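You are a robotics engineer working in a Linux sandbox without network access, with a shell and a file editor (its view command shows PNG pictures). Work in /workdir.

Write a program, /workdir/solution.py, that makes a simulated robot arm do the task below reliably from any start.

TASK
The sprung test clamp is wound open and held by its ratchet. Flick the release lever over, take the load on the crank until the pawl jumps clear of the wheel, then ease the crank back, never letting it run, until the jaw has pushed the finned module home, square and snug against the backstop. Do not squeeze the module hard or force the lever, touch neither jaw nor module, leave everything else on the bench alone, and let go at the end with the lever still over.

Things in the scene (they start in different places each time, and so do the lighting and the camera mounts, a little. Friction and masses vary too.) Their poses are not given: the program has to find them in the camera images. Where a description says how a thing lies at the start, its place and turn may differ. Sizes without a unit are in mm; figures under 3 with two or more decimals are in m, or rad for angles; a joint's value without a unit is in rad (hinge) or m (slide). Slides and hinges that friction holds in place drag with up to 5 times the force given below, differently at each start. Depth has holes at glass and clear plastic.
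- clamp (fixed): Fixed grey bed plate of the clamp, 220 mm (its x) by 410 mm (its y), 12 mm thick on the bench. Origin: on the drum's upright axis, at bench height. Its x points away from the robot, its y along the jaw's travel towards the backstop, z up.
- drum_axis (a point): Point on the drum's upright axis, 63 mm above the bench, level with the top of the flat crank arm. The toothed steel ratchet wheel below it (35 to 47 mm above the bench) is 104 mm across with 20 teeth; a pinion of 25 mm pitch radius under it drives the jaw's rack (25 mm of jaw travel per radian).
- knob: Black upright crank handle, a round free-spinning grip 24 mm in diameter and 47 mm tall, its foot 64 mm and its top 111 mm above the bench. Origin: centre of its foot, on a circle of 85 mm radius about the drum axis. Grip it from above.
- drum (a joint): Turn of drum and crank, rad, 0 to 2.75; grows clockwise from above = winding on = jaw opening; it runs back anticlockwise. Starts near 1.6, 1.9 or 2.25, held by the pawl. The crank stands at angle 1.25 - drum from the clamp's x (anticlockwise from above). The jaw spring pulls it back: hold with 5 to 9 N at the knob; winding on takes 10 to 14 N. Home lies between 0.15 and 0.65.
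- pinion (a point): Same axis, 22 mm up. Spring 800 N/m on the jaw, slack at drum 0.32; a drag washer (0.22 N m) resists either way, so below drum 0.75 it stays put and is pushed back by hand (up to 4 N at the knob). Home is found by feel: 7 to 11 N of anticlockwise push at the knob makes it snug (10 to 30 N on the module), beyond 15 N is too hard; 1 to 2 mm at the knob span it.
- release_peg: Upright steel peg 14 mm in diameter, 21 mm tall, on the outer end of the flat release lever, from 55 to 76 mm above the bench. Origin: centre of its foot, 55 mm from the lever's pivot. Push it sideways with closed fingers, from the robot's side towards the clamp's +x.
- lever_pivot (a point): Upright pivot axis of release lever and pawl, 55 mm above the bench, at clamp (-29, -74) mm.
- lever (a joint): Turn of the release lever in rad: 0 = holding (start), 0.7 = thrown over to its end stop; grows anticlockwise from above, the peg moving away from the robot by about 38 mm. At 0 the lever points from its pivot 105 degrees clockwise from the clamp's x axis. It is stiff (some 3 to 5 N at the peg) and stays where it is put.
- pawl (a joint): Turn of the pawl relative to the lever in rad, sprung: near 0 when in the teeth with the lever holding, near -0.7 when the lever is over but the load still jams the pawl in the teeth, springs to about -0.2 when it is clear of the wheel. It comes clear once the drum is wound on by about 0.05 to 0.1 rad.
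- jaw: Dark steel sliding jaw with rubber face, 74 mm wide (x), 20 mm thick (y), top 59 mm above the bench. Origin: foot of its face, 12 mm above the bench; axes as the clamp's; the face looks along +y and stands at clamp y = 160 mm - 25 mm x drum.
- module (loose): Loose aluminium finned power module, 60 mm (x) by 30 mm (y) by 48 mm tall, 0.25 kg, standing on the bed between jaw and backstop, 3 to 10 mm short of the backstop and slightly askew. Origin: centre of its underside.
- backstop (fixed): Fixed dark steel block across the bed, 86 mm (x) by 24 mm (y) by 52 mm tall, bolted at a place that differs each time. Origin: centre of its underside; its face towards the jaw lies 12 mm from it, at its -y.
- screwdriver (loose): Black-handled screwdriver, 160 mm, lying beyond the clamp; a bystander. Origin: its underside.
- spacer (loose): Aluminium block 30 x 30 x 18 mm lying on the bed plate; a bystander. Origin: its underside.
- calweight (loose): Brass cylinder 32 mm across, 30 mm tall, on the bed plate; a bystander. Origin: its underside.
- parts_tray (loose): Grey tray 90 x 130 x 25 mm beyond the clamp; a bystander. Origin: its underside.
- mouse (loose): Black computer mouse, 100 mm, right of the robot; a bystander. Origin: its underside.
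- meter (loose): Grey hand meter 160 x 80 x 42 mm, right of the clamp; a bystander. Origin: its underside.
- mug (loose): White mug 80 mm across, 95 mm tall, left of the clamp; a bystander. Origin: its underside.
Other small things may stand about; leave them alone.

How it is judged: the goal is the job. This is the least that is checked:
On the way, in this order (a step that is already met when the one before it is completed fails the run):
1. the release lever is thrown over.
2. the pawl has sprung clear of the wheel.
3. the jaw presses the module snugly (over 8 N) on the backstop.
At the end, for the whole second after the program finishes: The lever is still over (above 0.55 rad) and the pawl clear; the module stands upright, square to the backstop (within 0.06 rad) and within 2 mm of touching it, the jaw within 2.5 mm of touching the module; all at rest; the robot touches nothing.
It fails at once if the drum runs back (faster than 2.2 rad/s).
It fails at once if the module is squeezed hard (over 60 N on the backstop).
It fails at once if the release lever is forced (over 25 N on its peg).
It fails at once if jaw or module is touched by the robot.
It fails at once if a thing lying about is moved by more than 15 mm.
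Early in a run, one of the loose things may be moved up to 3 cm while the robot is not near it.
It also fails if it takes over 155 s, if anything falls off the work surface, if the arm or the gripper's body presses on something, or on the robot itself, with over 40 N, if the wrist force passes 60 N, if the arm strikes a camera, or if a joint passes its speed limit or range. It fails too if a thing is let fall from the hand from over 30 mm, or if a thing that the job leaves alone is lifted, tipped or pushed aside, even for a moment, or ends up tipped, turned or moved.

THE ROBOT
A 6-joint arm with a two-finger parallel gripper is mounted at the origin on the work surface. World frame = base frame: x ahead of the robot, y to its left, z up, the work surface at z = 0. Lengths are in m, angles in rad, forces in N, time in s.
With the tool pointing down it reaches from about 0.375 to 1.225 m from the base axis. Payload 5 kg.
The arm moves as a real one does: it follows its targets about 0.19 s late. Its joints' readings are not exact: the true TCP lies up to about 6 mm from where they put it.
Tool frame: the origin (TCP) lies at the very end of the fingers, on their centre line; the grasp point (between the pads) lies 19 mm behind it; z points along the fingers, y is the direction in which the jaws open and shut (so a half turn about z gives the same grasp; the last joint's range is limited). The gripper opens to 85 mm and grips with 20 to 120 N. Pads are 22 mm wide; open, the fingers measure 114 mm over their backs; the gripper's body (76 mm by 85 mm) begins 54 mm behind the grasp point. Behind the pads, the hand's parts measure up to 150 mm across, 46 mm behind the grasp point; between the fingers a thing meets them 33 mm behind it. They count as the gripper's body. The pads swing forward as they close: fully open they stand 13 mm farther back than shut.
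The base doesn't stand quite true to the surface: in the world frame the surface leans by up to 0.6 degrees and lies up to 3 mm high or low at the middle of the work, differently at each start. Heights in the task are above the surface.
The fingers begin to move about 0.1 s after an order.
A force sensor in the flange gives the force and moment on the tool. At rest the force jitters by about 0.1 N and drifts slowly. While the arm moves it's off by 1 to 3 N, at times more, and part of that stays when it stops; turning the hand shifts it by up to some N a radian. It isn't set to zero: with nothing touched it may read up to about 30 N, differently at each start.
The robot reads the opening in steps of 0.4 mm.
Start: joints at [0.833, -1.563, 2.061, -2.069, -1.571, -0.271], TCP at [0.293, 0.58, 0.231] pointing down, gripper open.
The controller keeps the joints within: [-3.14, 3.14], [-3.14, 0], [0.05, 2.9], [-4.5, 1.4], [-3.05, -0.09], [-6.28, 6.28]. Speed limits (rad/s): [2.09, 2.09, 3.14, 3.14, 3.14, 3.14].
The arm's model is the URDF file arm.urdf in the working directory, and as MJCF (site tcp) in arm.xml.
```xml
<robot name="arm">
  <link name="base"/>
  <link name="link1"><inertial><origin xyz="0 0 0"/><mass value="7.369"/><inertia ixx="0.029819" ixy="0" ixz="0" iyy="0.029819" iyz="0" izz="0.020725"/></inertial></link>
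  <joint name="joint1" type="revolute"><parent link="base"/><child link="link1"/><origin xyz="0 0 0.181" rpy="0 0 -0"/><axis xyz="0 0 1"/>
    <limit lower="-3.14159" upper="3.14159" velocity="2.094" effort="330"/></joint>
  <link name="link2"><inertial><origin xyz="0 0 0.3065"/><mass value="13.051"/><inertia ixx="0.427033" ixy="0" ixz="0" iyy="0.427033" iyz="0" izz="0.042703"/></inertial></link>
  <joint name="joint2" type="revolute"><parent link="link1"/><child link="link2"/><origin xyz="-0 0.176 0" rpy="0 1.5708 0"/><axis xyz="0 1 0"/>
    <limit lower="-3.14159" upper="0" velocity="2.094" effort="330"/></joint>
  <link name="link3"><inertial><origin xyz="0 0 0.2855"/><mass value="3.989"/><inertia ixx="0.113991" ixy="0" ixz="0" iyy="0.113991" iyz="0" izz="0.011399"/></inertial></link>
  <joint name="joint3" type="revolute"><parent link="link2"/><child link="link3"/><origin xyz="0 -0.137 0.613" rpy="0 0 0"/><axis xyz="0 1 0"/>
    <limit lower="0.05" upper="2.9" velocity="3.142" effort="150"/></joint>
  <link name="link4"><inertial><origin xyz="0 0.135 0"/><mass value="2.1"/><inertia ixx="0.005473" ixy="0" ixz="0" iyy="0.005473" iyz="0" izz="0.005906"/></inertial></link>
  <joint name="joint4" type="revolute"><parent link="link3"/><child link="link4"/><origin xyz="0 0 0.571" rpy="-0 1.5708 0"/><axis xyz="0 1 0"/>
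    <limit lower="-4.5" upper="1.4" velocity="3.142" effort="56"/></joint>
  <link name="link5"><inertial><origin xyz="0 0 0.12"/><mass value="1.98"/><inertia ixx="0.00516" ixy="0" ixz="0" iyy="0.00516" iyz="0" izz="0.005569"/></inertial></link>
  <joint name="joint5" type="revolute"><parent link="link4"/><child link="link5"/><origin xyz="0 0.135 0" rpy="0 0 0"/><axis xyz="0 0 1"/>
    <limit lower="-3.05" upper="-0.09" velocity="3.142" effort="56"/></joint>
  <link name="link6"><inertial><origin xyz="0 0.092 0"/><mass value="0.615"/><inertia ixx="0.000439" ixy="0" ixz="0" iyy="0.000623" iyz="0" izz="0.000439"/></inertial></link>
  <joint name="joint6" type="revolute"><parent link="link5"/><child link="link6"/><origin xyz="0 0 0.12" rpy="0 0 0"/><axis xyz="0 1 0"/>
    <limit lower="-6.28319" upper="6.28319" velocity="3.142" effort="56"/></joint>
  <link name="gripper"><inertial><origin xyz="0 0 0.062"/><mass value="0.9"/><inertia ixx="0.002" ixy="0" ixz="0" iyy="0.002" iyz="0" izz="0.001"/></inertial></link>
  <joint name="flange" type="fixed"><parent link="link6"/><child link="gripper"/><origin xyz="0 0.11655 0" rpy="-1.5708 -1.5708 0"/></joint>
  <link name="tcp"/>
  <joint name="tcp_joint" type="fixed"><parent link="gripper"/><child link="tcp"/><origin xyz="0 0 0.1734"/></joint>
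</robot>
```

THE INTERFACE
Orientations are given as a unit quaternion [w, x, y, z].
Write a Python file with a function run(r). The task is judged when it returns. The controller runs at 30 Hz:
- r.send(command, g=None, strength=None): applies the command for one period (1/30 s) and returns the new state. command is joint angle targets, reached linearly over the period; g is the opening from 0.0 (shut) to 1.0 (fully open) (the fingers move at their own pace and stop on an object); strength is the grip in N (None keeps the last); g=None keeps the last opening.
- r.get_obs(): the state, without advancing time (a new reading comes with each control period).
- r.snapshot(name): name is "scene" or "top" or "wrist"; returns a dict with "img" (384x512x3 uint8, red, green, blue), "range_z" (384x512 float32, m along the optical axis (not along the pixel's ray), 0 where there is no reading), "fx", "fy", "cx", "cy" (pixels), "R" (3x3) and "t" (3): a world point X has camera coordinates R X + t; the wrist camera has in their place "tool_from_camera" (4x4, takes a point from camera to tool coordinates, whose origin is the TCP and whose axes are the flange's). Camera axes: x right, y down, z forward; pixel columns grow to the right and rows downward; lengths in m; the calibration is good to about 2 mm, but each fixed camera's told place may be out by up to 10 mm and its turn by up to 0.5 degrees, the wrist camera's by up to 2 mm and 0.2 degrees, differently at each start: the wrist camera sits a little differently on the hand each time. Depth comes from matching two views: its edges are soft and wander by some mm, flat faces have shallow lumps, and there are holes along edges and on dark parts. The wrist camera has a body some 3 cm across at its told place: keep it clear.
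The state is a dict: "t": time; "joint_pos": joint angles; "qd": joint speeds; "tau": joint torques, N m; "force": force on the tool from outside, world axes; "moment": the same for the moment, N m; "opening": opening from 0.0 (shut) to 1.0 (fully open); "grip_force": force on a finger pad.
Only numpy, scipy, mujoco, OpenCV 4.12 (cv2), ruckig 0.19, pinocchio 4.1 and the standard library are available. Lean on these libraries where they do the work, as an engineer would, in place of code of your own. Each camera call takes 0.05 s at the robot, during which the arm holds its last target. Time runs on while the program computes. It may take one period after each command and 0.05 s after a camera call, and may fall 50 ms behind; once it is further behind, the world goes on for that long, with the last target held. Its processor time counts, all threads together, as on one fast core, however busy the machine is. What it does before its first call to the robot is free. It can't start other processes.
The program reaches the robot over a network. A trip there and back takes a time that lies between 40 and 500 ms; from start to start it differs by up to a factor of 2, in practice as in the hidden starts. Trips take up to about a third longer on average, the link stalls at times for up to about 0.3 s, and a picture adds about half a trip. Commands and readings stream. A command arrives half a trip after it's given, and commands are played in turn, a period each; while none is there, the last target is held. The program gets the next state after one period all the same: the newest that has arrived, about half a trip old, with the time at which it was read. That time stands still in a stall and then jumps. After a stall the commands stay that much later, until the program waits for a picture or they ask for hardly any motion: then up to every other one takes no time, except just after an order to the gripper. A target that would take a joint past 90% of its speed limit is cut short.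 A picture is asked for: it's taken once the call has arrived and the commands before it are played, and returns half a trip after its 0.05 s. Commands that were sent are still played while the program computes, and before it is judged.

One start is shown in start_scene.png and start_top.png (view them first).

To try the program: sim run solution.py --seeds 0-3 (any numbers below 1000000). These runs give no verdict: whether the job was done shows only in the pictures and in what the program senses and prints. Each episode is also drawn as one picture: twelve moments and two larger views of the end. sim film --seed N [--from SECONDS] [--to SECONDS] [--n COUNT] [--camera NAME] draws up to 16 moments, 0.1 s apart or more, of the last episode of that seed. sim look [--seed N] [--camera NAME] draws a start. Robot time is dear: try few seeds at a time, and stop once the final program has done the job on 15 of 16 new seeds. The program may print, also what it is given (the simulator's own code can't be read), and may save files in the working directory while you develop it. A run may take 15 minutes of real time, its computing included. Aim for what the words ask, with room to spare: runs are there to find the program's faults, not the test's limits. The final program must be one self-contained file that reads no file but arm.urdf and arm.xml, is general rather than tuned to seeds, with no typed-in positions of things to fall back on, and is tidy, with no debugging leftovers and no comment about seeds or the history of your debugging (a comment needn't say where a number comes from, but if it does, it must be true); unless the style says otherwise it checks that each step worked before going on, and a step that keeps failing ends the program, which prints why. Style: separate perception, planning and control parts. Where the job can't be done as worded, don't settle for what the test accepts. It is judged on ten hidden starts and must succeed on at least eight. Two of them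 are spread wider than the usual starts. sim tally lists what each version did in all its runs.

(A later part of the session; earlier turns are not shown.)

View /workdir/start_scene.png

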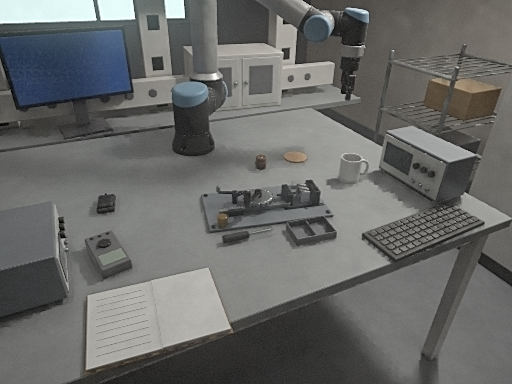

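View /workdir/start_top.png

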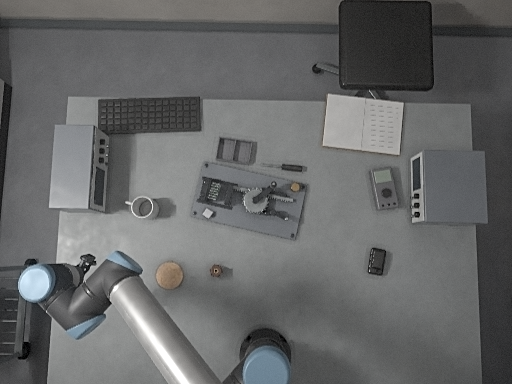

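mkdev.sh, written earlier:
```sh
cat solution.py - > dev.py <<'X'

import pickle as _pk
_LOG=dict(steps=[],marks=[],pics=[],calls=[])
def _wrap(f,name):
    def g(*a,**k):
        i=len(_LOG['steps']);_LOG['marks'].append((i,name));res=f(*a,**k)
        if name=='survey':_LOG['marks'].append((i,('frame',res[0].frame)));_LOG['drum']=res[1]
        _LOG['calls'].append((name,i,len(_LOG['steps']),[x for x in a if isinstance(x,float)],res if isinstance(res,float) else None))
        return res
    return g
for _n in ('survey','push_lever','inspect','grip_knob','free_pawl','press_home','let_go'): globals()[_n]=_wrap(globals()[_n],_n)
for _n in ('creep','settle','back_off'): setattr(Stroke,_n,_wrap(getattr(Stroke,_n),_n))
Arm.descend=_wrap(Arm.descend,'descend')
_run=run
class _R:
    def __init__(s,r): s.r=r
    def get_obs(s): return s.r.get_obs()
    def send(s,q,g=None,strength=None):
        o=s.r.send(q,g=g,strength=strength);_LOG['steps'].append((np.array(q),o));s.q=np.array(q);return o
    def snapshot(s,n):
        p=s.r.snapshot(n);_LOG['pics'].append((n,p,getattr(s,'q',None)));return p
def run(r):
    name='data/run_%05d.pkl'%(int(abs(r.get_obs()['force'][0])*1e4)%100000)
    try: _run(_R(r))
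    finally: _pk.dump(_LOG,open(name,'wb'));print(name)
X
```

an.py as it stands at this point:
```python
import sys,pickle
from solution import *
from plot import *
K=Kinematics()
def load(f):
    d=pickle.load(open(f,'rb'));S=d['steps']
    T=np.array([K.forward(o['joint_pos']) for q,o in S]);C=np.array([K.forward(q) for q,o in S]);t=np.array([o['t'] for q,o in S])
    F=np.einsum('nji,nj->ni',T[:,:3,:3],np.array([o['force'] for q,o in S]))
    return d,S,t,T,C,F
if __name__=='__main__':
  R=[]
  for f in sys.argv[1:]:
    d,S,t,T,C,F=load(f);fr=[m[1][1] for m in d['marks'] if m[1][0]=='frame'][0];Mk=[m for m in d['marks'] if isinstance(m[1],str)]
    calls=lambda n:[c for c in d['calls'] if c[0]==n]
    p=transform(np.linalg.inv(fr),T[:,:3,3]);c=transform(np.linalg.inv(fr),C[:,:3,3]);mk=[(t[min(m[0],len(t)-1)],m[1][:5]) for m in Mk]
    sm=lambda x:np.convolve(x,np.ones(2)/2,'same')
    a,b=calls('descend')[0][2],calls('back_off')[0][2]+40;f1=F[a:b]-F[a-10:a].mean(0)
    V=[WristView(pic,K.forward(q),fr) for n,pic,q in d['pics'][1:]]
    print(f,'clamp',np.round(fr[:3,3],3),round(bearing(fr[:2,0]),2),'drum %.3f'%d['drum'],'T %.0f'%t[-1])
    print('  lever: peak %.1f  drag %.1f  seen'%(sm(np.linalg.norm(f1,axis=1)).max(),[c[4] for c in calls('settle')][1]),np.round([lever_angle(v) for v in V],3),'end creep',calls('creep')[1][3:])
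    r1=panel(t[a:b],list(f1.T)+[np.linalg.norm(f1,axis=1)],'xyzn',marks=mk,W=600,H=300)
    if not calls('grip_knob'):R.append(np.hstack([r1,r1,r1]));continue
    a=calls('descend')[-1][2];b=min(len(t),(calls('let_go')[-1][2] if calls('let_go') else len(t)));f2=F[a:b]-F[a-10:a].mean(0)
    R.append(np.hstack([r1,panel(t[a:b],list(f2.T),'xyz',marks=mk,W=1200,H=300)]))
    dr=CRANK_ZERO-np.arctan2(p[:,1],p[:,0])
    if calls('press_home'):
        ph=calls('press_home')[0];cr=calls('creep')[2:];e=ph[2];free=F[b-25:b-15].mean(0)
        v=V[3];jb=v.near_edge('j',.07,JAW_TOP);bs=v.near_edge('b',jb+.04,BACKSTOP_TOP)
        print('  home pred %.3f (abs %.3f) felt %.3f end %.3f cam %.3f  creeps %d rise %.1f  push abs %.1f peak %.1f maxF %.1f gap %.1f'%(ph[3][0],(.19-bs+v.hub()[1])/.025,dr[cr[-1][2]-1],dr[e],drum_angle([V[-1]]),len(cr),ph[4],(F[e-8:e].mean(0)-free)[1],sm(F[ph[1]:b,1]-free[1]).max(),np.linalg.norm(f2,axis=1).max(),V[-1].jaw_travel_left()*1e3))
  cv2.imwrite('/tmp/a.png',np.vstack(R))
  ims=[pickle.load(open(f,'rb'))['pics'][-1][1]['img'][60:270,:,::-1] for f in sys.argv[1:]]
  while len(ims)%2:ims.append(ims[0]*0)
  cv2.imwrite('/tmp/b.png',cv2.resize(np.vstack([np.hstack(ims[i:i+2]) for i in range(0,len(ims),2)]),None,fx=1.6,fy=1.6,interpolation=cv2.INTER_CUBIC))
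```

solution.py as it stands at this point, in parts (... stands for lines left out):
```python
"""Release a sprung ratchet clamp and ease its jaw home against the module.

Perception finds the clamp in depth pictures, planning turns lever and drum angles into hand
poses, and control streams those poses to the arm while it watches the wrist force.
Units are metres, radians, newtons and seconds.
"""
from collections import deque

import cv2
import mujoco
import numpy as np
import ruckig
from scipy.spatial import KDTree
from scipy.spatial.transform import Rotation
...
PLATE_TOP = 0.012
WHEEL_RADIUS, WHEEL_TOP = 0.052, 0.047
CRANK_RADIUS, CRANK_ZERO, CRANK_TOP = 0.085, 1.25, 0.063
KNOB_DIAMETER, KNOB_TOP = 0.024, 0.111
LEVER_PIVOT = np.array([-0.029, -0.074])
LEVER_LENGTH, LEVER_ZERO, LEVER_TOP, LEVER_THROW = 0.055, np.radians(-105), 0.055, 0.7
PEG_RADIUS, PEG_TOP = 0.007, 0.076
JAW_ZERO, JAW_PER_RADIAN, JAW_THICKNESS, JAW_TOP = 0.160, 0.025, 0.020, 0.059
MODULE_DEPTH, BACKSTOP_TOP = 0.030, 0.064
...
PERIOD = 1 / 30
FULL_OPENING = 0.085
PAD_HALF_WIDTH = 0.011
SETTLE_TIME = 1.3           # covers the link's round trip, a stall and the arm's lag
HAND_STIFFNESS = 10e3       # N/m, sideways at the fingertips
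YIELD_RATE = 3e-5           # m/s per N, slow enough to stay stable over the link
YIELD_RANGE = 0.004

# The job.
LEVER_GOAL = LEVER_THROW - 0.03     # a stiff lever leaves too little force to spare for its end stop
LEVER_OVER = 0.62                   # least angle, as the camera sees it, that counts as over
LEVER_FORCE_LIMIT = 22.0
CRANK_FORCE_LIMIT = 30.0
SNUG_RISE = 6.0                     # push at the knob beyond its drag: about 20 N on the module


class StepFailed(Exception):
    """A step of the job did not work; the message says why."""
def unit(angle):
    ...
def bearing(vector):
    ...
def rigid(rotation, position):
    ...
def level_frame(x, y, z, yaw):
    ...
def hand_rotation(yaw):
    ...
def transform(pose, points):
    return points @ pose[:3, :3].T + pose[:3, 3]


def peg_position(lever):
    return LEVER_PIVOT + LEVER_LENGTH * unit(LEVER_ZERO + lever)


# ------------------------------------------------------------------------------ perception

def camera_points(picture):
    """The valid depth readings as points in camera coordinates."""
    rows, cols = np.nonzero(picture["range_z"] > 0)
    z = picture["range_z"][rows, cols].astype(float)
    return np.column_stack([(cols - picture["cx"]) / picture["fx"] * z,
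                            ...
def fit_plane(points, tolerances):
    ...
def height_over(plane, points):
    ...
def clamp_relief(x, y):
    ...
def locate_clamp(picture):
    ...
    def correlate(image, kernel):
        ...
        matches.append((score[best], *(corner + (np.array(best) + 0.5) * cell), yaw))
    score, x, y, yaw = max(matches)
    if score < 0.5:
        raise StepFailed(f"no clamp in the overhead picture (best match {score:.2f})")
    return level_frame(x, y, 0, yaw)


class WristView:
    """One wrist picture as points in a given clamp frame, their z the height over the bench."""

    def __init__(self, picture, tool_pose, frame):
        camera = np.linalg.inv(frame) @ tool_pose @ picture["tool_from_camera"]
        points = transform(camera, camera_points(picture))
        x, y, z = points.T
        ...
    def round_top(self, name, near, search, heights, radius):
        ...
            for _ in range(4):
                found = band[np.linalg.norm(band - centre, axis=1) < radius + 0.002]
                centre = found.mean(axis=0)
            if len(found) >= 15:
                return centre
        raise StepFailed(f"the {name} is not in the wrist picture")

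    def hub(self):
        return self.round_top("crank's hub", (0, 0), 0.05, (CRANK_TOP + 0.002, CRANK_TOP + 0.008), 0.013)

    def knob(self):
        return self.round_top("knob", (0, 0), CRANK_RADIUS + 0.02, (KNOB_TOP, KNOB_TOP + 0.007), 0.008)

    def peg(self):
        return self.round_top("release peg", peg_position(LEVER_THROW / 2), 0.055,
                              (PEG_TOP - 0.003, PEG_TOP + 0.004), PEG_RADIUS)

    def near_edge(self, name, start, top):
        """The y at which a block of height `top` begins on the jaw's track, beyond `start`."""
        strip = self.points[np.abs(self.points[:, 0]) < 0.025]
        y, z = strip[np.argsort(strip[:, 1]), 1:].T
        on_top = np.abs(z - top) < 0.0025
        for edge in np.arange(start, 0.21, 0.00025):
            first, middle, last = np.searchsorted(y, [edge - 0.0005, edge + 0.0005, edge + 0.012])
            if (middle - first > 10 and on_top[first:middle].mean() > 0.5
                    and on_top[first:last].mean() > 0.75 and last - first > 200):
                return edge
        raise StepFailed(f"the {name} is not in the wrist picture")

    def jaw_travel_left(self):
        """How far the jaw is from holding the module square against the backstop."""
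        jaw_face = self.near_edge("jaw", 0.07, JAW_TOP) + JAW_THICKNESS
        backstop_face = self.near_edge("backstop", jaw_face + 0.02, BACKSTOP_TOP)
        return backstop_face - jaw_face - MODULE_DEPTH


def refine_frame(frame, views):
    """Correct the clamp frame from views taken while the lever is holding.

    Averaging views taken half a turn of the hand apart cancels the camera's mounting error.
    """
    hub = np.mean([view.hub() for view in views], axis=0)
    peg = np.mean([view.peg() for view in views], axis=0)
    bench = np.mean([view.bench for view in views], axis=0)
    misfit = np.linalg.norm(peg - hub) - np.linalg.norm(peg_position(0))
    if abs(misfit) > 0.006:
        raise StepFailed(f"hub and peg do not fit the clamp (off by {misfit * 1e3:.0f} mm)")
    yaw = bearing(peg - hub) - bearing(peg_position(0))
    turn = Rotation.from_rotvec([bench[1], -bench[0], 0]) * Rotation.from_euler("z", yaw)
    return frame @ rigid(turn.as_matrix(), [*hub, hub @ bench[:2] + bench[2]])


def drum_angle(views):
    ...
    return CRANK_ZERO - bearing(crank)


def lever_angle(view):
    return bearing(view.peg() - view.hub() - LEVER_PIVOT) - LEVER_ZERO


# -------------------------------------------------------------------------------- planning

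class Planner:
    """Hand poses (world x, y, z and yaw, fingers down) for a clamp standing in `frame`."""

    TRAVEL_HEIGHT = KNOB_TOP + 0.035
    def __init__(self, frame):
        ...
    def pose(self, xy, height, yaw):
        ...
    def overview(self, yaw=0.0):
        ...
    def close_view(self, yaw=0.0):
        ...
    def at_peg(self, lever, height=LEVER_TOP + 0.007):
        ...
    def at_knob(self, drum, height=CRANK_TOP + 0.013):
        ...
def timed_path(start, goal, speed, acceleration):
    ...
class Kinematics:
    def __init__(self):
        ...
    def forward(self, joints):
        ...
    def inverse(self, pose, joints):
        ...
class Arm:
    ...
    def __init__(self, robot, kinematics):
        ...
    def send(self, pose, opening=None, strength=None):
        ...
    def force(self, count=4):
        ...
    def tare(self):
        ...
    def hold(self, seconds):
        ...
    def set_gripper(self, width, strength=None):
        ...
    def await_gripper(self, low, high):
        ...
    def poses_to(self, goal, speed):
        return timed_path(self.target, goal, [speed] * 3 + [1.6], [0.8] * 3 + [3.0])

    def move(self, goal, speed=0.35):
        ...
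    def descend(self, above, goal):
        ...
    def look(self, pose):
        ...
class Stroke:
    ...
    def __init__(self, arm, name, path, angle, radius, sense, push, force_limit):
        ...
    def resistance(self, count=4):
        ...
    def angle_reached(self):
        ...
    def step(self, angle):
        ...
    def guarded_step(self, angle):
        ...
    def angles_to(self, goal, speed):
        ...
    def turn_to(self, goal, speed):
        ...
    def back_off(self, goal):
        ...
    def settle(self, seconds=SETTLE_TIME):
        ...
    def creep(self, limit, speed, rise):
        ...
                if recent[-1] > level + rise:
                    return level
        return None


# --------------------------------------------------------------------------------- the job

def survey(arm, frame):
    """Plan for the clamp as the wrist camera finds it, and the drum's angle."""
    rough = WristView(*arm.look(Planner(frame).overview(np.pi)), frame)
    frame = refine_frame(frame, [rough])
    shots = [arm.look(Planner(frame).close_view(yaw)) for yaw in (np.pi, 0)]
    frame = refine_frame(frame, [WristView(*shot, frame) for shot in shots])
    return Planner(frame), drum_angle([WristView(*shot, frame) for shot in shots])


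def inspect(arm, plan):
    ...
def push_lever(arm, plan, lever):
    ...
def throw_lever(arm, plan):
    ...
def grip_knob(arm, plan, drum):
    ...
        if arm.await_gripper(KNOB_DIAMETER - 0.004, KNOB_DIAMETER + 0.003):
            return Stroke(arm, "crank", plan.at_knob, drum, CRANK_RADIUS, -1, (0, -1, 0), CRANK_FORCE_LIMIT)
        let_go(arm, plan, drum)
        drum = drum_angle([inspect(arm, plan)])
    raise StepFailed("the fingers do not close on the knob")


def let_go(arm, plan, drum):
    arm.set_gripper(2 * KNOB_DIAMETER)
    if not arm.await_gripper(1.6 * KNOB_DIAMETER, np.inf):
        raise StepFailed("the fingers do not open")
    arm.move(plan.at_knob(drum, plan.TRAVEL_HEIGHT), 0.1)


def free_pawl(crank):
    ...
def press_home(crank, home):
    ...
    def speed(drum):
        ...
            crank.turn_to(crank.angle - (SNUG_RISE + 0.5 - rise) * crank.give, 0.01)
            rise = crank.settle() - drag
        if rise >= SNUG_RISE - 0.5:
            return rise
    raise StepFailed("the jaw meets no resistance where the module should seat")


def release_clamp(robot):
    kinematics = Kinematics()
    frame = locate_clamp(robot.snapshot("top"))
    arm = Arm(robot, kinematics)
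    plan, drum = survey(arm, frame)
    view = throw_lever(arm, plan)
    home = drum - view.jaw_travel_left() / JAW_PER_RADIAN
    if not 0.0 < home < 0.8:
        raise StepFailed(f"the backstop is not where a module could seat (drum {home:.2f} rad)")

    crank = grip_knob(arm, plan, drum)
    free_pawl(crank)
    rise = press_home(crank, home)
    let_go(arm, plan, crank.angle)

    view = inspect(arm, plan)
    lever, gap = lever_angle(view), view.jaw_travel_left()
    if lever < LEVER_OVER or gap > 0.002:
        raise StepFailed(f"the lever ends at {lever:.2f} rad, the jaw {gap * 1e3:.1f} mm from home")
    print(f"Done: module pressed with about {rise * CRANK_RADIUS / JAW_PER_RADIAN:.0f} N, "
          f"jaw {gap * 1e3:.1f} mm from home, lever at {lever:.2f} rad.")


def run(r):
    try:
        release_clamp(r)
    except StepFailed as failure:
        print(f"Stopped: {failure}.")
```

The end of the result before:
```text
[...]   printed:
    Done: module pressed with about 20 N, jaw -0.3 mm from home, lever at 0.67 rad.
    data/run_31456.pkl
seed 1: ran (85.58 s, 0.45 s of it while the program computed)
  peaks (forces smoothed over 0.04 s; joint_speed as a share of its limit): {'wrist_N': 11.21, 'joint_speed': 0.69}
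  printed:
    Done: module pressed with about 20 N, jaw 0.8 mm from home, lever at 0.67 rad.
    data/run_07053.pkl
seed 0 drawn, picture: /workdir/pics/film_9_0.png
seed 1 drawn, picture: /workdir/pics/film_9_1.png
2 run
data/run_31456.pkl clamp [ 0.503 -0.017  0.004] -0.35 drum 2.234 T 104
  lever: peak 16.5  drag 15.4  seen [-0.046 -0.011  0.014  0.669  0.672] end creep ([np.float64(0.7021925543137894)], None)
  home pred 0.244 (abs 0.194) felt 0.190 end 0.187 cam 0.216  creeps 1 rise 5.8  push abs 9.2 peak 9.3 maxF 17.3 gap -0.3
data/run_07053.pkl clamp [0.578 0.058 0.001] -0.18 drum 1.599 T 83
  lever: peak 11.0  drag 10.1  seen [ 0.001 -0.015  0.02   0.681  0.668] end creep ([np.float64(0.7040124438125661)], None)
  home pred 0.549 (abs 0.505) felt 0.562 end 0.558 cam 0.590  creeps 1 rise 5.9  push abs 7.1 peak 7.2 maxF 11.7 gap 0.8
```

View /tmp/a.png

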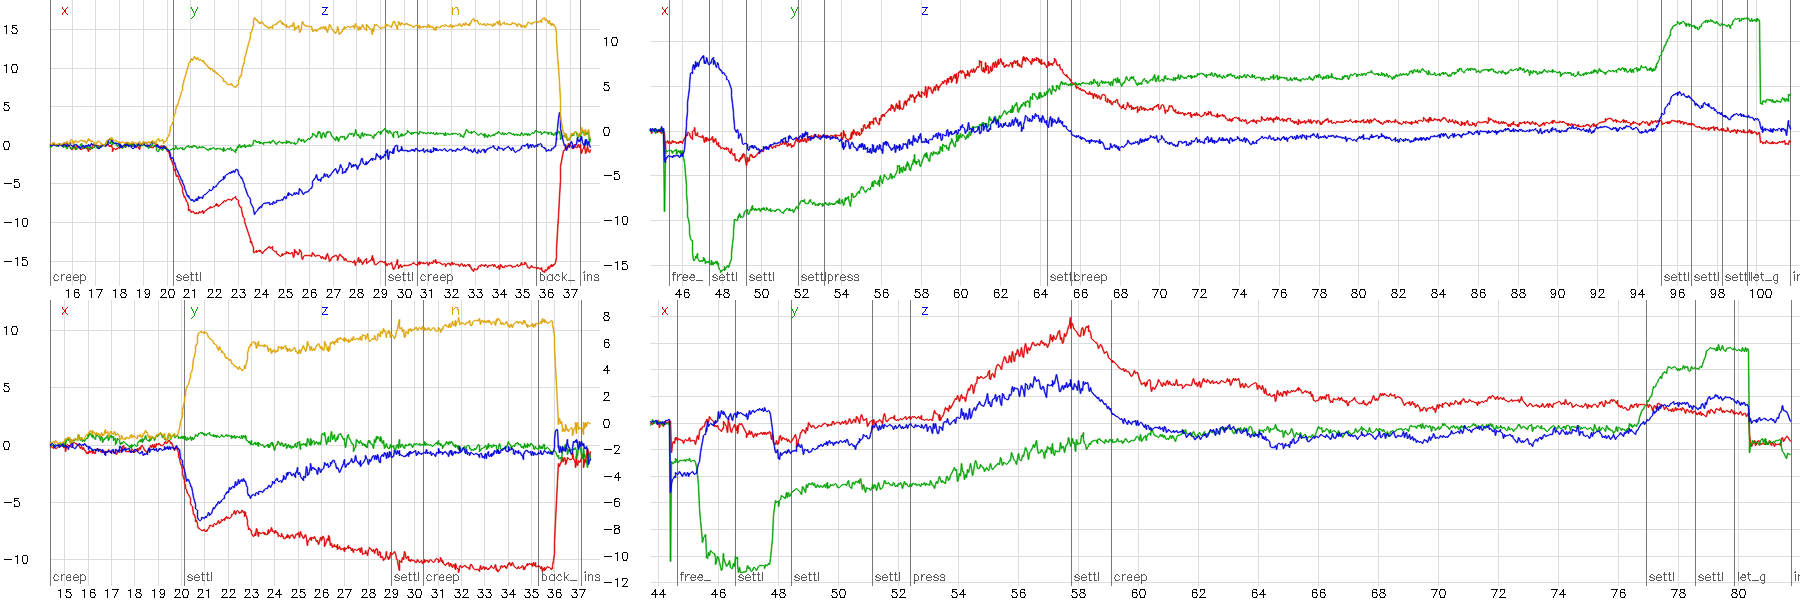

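```bash
cd /workdir; python3 - <<'E'
s=open('solution.py').read()
def rep(a,b):
    global s
    assert s.count(a)==1,a
    s=s.replace(a,b)
def between(a,b,new):
    global s
    i=s.index(a);j=s.index(b,i);s=s[:i]+new+s[j:]
rep("from collections import deque\n","from collections import deque, namedtuple\n")
rep("LEVER_OVER = 0.62 ","LEVER_OVER = 0.6  ")
rep("LEVER_FORCE_LIMIT = 22.0","LEVER_FORCE_LIMIT = 23.0")
rep("[speed] * 3 + [1.6]","[speed] * 3 + [1.3]")
rep('class WristView:','''Landmarks = namedtuple("Landmarks", "hub peg knob bench")


class WristView:''')
between("    def hub(self):","    def near_edge",'''    def landmarks(self):
        hub = self.round_top("crank's hub", (0, 0), 0.05, (CRANK_TOP + 0.002, CRANK_TOP + 0.008), 0.013)
        peg = self.round_top("release peg", hub + peg_position(LEVER_THROW / 2), 0.045,
                             (PEG_TOP - 0.003, PEG_TOP + 0.004), PEG_RADIUS)
        knob = self.round_top("knob", hub, CRANK_RADIUS + 0.015, (KNOB_TOP, KNOB_TOP + 0.007), 0.008)
        if abs(np.linalg.norm(knob - hub) - CRANK_RADIUS) > 0.006:
            raise StepFailed("the knob was not found on the crank's circle")
        return Landmarks(hub, peg, knob, self.bench)

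    def lever_angle(self):
        seen = self.landmarks()
        return bearing(seen.peg - seen.hub - LEVER_PIVOT) - LEVER_ZERO

''')
between("def refine_frame","# ------------------------------------------------------------------------------",'''def fit_clamp(frame, sightings):
    """The corrected clamp frame and the drum's angle, from landmarks with the lever holding.

    Averaging sightings taken half a turn of the hand apart cancels the camera's mounting error.
    """
    hub, peg, knob, bench = (np.mean(values, axis=0) for values in zip(*sightings))
    misfit = np.linalg.norm(peg - hub) - np.linalg.norm(peg_position(0))
    if abs(misfit) > 0.007:
        raise StepFailed(f"hub and peg do not fit the clamp (off by {misfit * 1e3:.0f} mm)")
    yaw = bearing(peg - hub) - bearing(peg_position(0))
    turn = Rotation.from_rotvec([bench[1], -bench[0], 0]) * Rotation.from_euler("z", yaw)
    correction = rigid(turn.as_matrix(), [*hub, hub @ bench[:2] + bench[2]])
    return frame @ correction, CRANK_ZERO - (bearing(knob - hub) - yaw)


''')
between("def survey(","def let_go",'''def observe(arm, plan, pose, measure):
    """Apply `measure` to a wrist view from `pose`; a poor view is retaken from close by."""
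    arm.set_gripper(FULL_OPENING)
    for shift in (0, 0.012, -0.012):
        shot = arm.look(pose + [shift, shift, 0, 0])
        try:
            return measure(WristView(*shot, plan.frame))
        except StepFailed as failure:
            last_failure = failure
    raise last_failure


def survey(arm, frame):
    """Plan for the clamp as the wrist camera finds it, and the drum's angle."""
    plan = Planner(frame)
    frame, _ = fit_clamp(frame, [observe(arm, plan, plan.overview(np.pi), WristView.landmarks)])
    plan = Planner(frame)
    frame, drum = fit_clamp(frame, [observe(arm, plan, plan.close_view(yaw), WristView.landmarks)
                                    for yaw in (np.pi, 0)])
    return Planner(frame), drum


def push_lever(arm, plan, lever, at_start):
    """Push the peg from the angle `lever` to just short of the end stop.

    With the lever at its start, the first touch tells how far the fingers are off their plan.
    """
    start, goal = lever - 0.07, LEVER_GOAL
    arm.set_gripper(0, strength=40)
    arm.descend(plan.at_peg(start, plan.TRAVEL_HEIGHT), plan.at_peg(start))
    stroke = Stroke(arm, "lever", plan.at_peg, start, LEVER_LENGTH, +1, (1, 0, 0), LEVER_FORCE_LIMIT)
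    touched = stroke.creep(lever + 0.05, lambda angle: 0.018, rise=1.7) is not None
    if touched and at_start:
        goal += np.clip(stroke.angle_reached() - stroke.resistance() * stroke.give, -0.03, 0.03)
    stroke.settle(2.0)
    for angle, speed in ((stroke.angle + 0.04, 0.02), (goal, 0.12)):
        stroke.turn_to(min(angle, goal - 0.06), speed)
    drag = stroke.settle()
    stroke.creep(goal + drag * stroke.give, lambda angle: 0.02, rise=2.0)
    stroke.back_off(stroke.angle - 0.12)
    arm.move(plan.at_peg(stroke.angle, plan.TRAVEL_HEIGHT), 0.15)


def throw_lever(arm, plan):
    lever = 0.0
    for at_start in (True, False):
        push_lever(arm, plan, lever, at_start)
        lever = observe(arm, plan, plan.close_view(), WristView.lever_angle)
        if lever > LEVER_OVER:
            return
    raise StepFailed(f"the lever stays at {lever:.2f} rad")


def expected_home(arm, plan, drum):
    """The drum angle at which, by the camera, the jaw will seat the module."""
    home = drum - observe(arm, plan, plan.overview(), WristView.jaw_travel_left) / JAW_PER_RADIAN
    if not 0.0 < home < 0.8:
        raise StepFailed(f"the backstop is not where a module could seat (drum {home:.2f} rad)")
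    return home


def grip_knob(arm, plan, drum):
    for _ in range(2):
        arm.set_gripper(2 * KNOB_DIAMETER)
        arm.descend(plan.at_knob(drum, plan.TRAVEL_HEIGHT), plan.at_knob(drum))
        arm.set_gripper(0, strength=30)
        if arm.await_gripper(KNOB_DIAMETER - 0.004, KNOB_DIAMETER + 0.003):
            return Stroke(arm, "crank", plan.at_knob, drum, CRANK_RADIUS, -1, (0, -1, 0), CRANK_FORCE_LIMIT)
        let_go(arm, plan, drum)
        seen = observe(arm, plan, plan.close_view(), WristView.landmarks)
        drum = CRANK_ZERO - bearing(seen.knob - seen.hub)
    raise StepFailed("the fingers do not close on the knob")


''')
between("def release_clamp","def run(r)",'''def check_result(arm, plan):
    """The lever's angle and the jaw's distance from home, as seen at the end."""
    lever = observe(arm, plan, plan.close_view(), WristView.lever_angle)
    gap = observe(arm, plan, plan.overview(), WristView.jaw_travel_left)
    if lever < LEVER_OVER or gap > 0.002:
        raise StepFailed(f"the lever ends at {lever:.2f} rad, the jaw {gap * 1e3:.1f} mm from home")
    return lever, gap


def release_clamp(robot):
    kinematics = Kinematics()
    frame = locate_clamp(robot.snapshot("top"))
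    arm = Arm(robot, kinematics)
    plan, drum = survey(arm, frame)
    throw_lever(arm, plan)
    home = expected_home(arm, plan, drum)
    crank = grip_knob(arm, plan, drum)
    free_pawl(crank)
    rise = press_home(crank, home)
    let_go(arm, plan, crank.angle)
    lever, gap = check_result(arm, plan)
    print(f"Done: module pressed with about {rise * CRANK_RADIUS / JAW_PER_RADIAN:.0f} N, "
          f"jaw {gap * 1e3:.1f} mm from home, lever at {lever:.2f} rad.")


''')
rep('''def run(r):
''','''def run(r):
    """Do the job. A step that fails with the knob in hand keeps hold, so the drum cannot run."""
''')
open('solution.py','w').write(s)
E
sed -i "s/'inspect',/'observe',/" mkdev.sh
python3 - <<'E'
s=open('/workdir/an.py').read()
s=s.replace("[lever_angle(v) for v in V]","[sl(v) for v in V]").replace("if __name__","def sl(v):\n    try:return v.lever_angle()\n    except StepFailed:return np.nan\nif __name__")
s=s.replace("v=V[3];","v=V[4];").replace("v.hub()[1]","v.landmarks().hub[1]").replace("drum_angle([V[-1]])","CRANK_ZERO-bearing(V[-1].landmarks().knob-V[-1].landmarks().hub)")
open('/workdir/an.py','w').write(s)
E
sh mkdev.sh; sim run dev.py --seeds 2-5 | tee /tmp/out; python3 an.py $(grep -o 'data/run.*pkl' /tmp/out)
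```

View /tmp/a.png

View /tmp/b.png

```text
seed 2: ran (106.29 s, 0.4 s of it while the program computed)
  peaks (forces smoothed over 0.04 s; joint_speed as a share of its limit): {'wrist_N': 15.79, 'joint_speed': 0.6}
  printed:
    Done: module pressed with about 19 N, jaw -0.3 mm from home, lever at 0.67 rad.
    data/run_02392.pkl
seed 3: ran (101.95 s, 0.46 s of it while the program computed)
  peaks (forces smoothed over 0.04 s; joint_speed as a share of its limit): {'wrist_N': 13.02, 'joint_speed': 0.65}
  printed:
    Done: module pressed with about 19 N, jaw 0.3 mm from home, lever at 0.67 rad.
    data/run_27366.pkl
seed 4: ran (92.47 s, 0.43 s of it while the program computed)
  peaks (forces smoothed over 0.04 s; joint_speed as a share of its limit): {'wrist_N': 11.26, 'joint_speed': 0.6}
  printed:
    Done: module pressed with about 19 N, jaw 0.3 mm from home, lever at 0.68 rad.
    data/run_70621.pkl
seed 5: ran (100.44 s, 0.39 s of it while the program computed)
  peaks (forces smoothed over 0.04 s; joint_speed as a share of its limit): {'wrist_N': 15.89, 'joint_speed': 0.65}
  printed:
    Done: module pressed with about 19 N, jaw -0.5 mm from home, lever at 0.68 rad.
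    data/run_10878.pkl
seed 2 drawn, picture: /workdir/pics/film_13_2.png
seed 3 drawn, picture: /workdir/pics/film_13_3.png
seed 4 drawn, picture: /workdir/pics/film_13_4.png
seed 5 drawn, picture: /workdir/pics/film_13_5.png
4 run
data/run_02392.pkl clamp [ 0.596 -0.051  0.001] -0.04 drum 2.234 T 104
  lever: peak 12.5  drag 11.6  seen [-0.017 -0.013  0.019  0.684  0.665  0.674  0.667] end creep ([np.float64(0.6977901177863141)], None)
  home pred 0.364 (abs 0.312) felt 0.326 end 0.323 cam 0.348  creeps 1 rise 5.6  push abs 8.3 peak 8.5 maxF 16.8 gap -0.3
data/run_27366.pkl clamp [ 0.584 -0.043 -0.   ] 0.16 drum 1.924 T 99
  lever: peak 12.9  drag 12.3  seen [-0.018 -0.007  0.01   0.685  0.663  0.675  0.657] end creep ([np.float64(0.6982518857467108)], None)
  home pred 0.254 (abs 0.202) felt 0.229 end 0.226 cam 0.246  creeps 1 rise 5.5  push abs 8.9 peak 9.1 maxF 14.1 gap 0.3
data/run_70621.pkl clamp [0.548 0.043 0.002] 0.3 drum 1.609 T 90
  lever: peak 11.0  drag 8.3  seen [-0.002 -0.003  0.007  0.682  0.669  0.681  0.664] end creep ([np.float64(0.6945796612513014)], None)
  home pred 0.409 (abs 0.386) felt 0.421 end 0.417 cam 0.442  creeps 1 rise 5.7  push abs 7.4 peak 7.6 maxF 11.7 gap 0.3
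data/run_10878.pkl clamp [ 0.484  0.017 -0.   ] -0.1 drum 2.238 T 98
  lever: peak 13.4  drag 13.0  seen [-0.032 -0.008  0.013  0.69   0.685  0.676  0.681] end creep ([np.float64(0.6930873510878189)], None)
  home pred 0.548 (abs 0.501) felt 0.529 end 0.525 cam 0.553  creeps 1 rise 5.7  push abs 7.6 peak 7.8 maxF 17.8 gap -0.5
```

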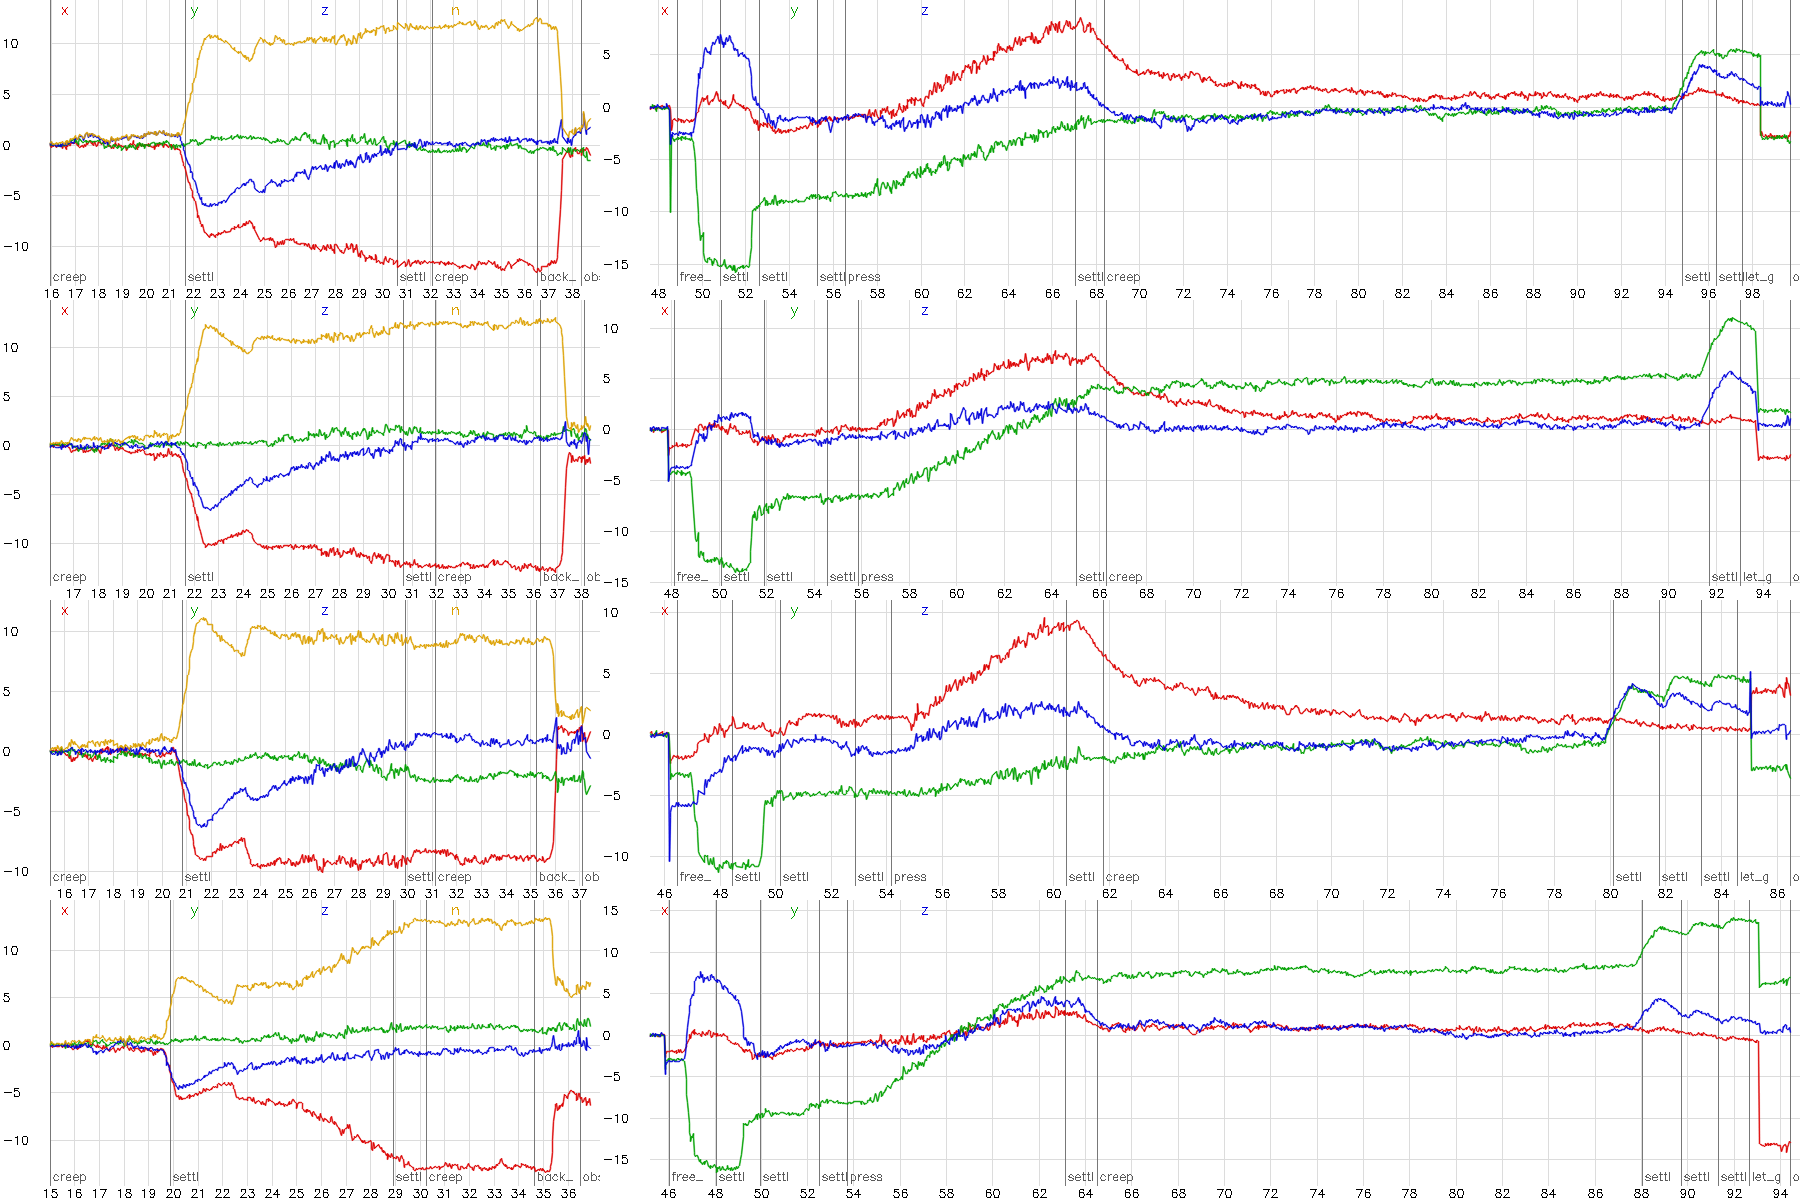

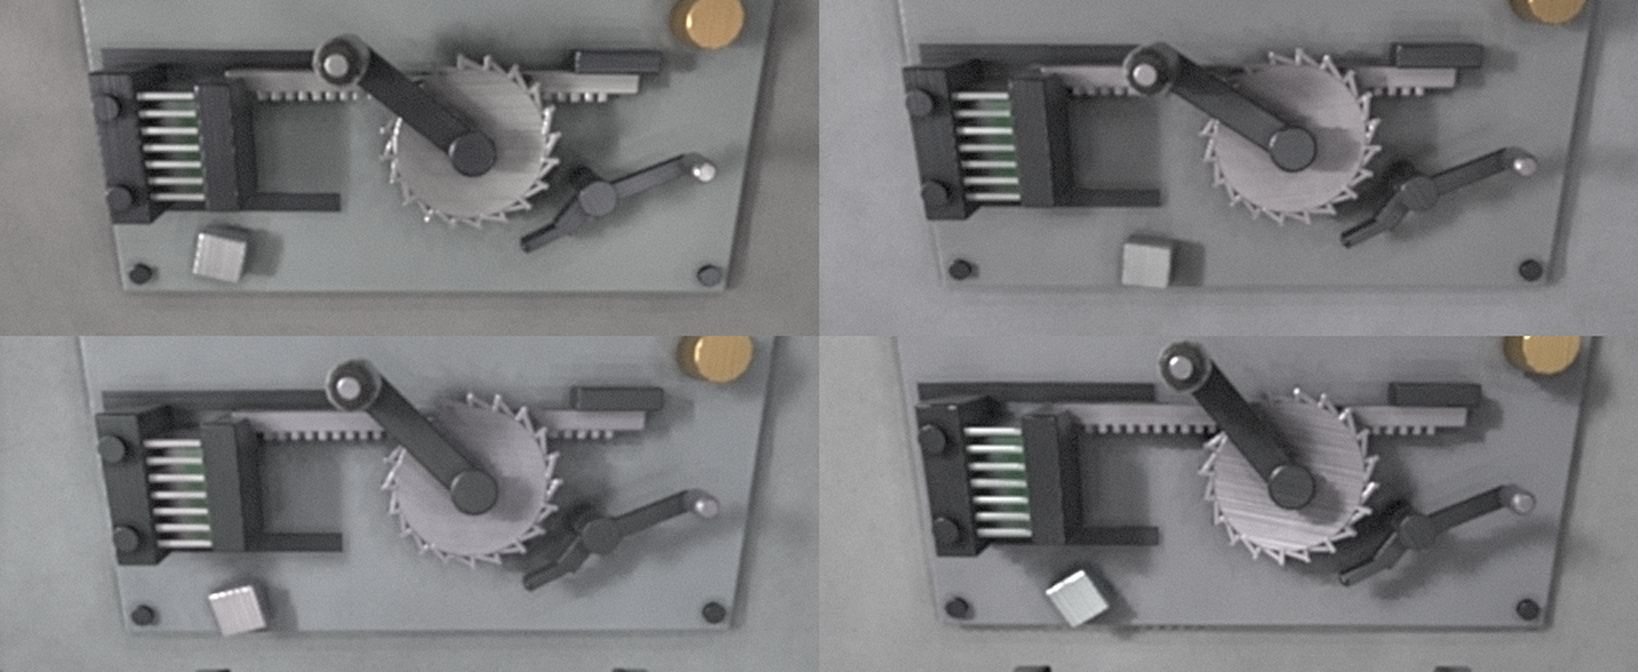

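```bash
cd /workdir; cat > t4.py <<'E'
from an import *
import glob
np.set_printoptions(precision=1,suppress=True,linewidth=170)
R=[]
for f in sorted(glob.glob('data/run_*')):
    d,S,t,T,C,F=load(f);calls=lambda n:[c for c in d['calls'] if c[0]==n]
    W=np.array([o['force'] for q,o in S]);e=calls('survey')[0][2]
    A=np.concatenate([T[:,:2,:2],np.tile(np.eye(2),(len(T),1,1))],2)
    c=np.linalg.lstsq(A[:e].reshape(-1,4),W[:e,:2].ravel(),rcond=None)[0]
    res=W[:,:2]-A@c;rt=np.einsum('nji,nj->ni',T[:,:2,:2],res)
    a=calls('descend')[0][2];b=calls('back_off')[0][2]+25;a2=calls('descend')[-1][2];b2=calls('let_go')[0][2]-15
    g=lambda X,i:X[i-8:i].mean(0)
    print(f,c,'lever shift raw',(g(F,b)-g(F,a))[:2],'model',g(rt,b)-g(rt,a),'crank raw',(g(F,b2)-g(F,a2))[:2],'model',g(rt,b2)-g(rt,a2))
    R.append(panel(t[:e],list(res[:e].T)+[np.unwrap(np.arctan2(T[:e,1,0],T[:e,0,0]))],'xyw',H=170))
cv2.imwrite('/tmp/a.png',np.vstack(R))
E
python3 t4.py
```

```text
data/run_02392.pkl [-0.1  1.6 -1.7 -1.1] lever shift raw [-0.6 -0.6] model [0.1 0.5] crank raw [-2.8 -2.9] model [-0.9 -0.2]
data/run_07053.pkl [-2.1  4.1 -2.1 -1.3] lever shift raw [-1.4 -0.6] model [-0.4  0.6] crank raw [-1.5 -1.5] model [-0.2  0.6]
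data/run_10878.pkl [ 2.  -2.1  2.3 -9.2] lever shift raw [-5.2  2. ] model [ 0.5 -0.1] crank raw [-13.1   6.2] model [-0.2 -0.3]
data/run_27366.pkl [ 1.4  0.4  1.5 -0.9] lever shift raw [-1.4  0.9] model [-0.7  0. ] crank raw [-2.8  1.9] model [-0.8  0.2]
data/run_31456.pkl [ 6.9 -2.   1.7 -1.1] lever shift raw [-0.2  1.5] model [0.1 0.2] crank raw [-1.3  3.3] model [-0.3  0. ]
data/run_70621.pkl [-3.1 -1.8 -3.8  1.6] lever shift raw [ 1.6 -2.3] model [-0.  -0.3] crank raw [ 3.6 -2.8] model [-0.2 -0.1]
```

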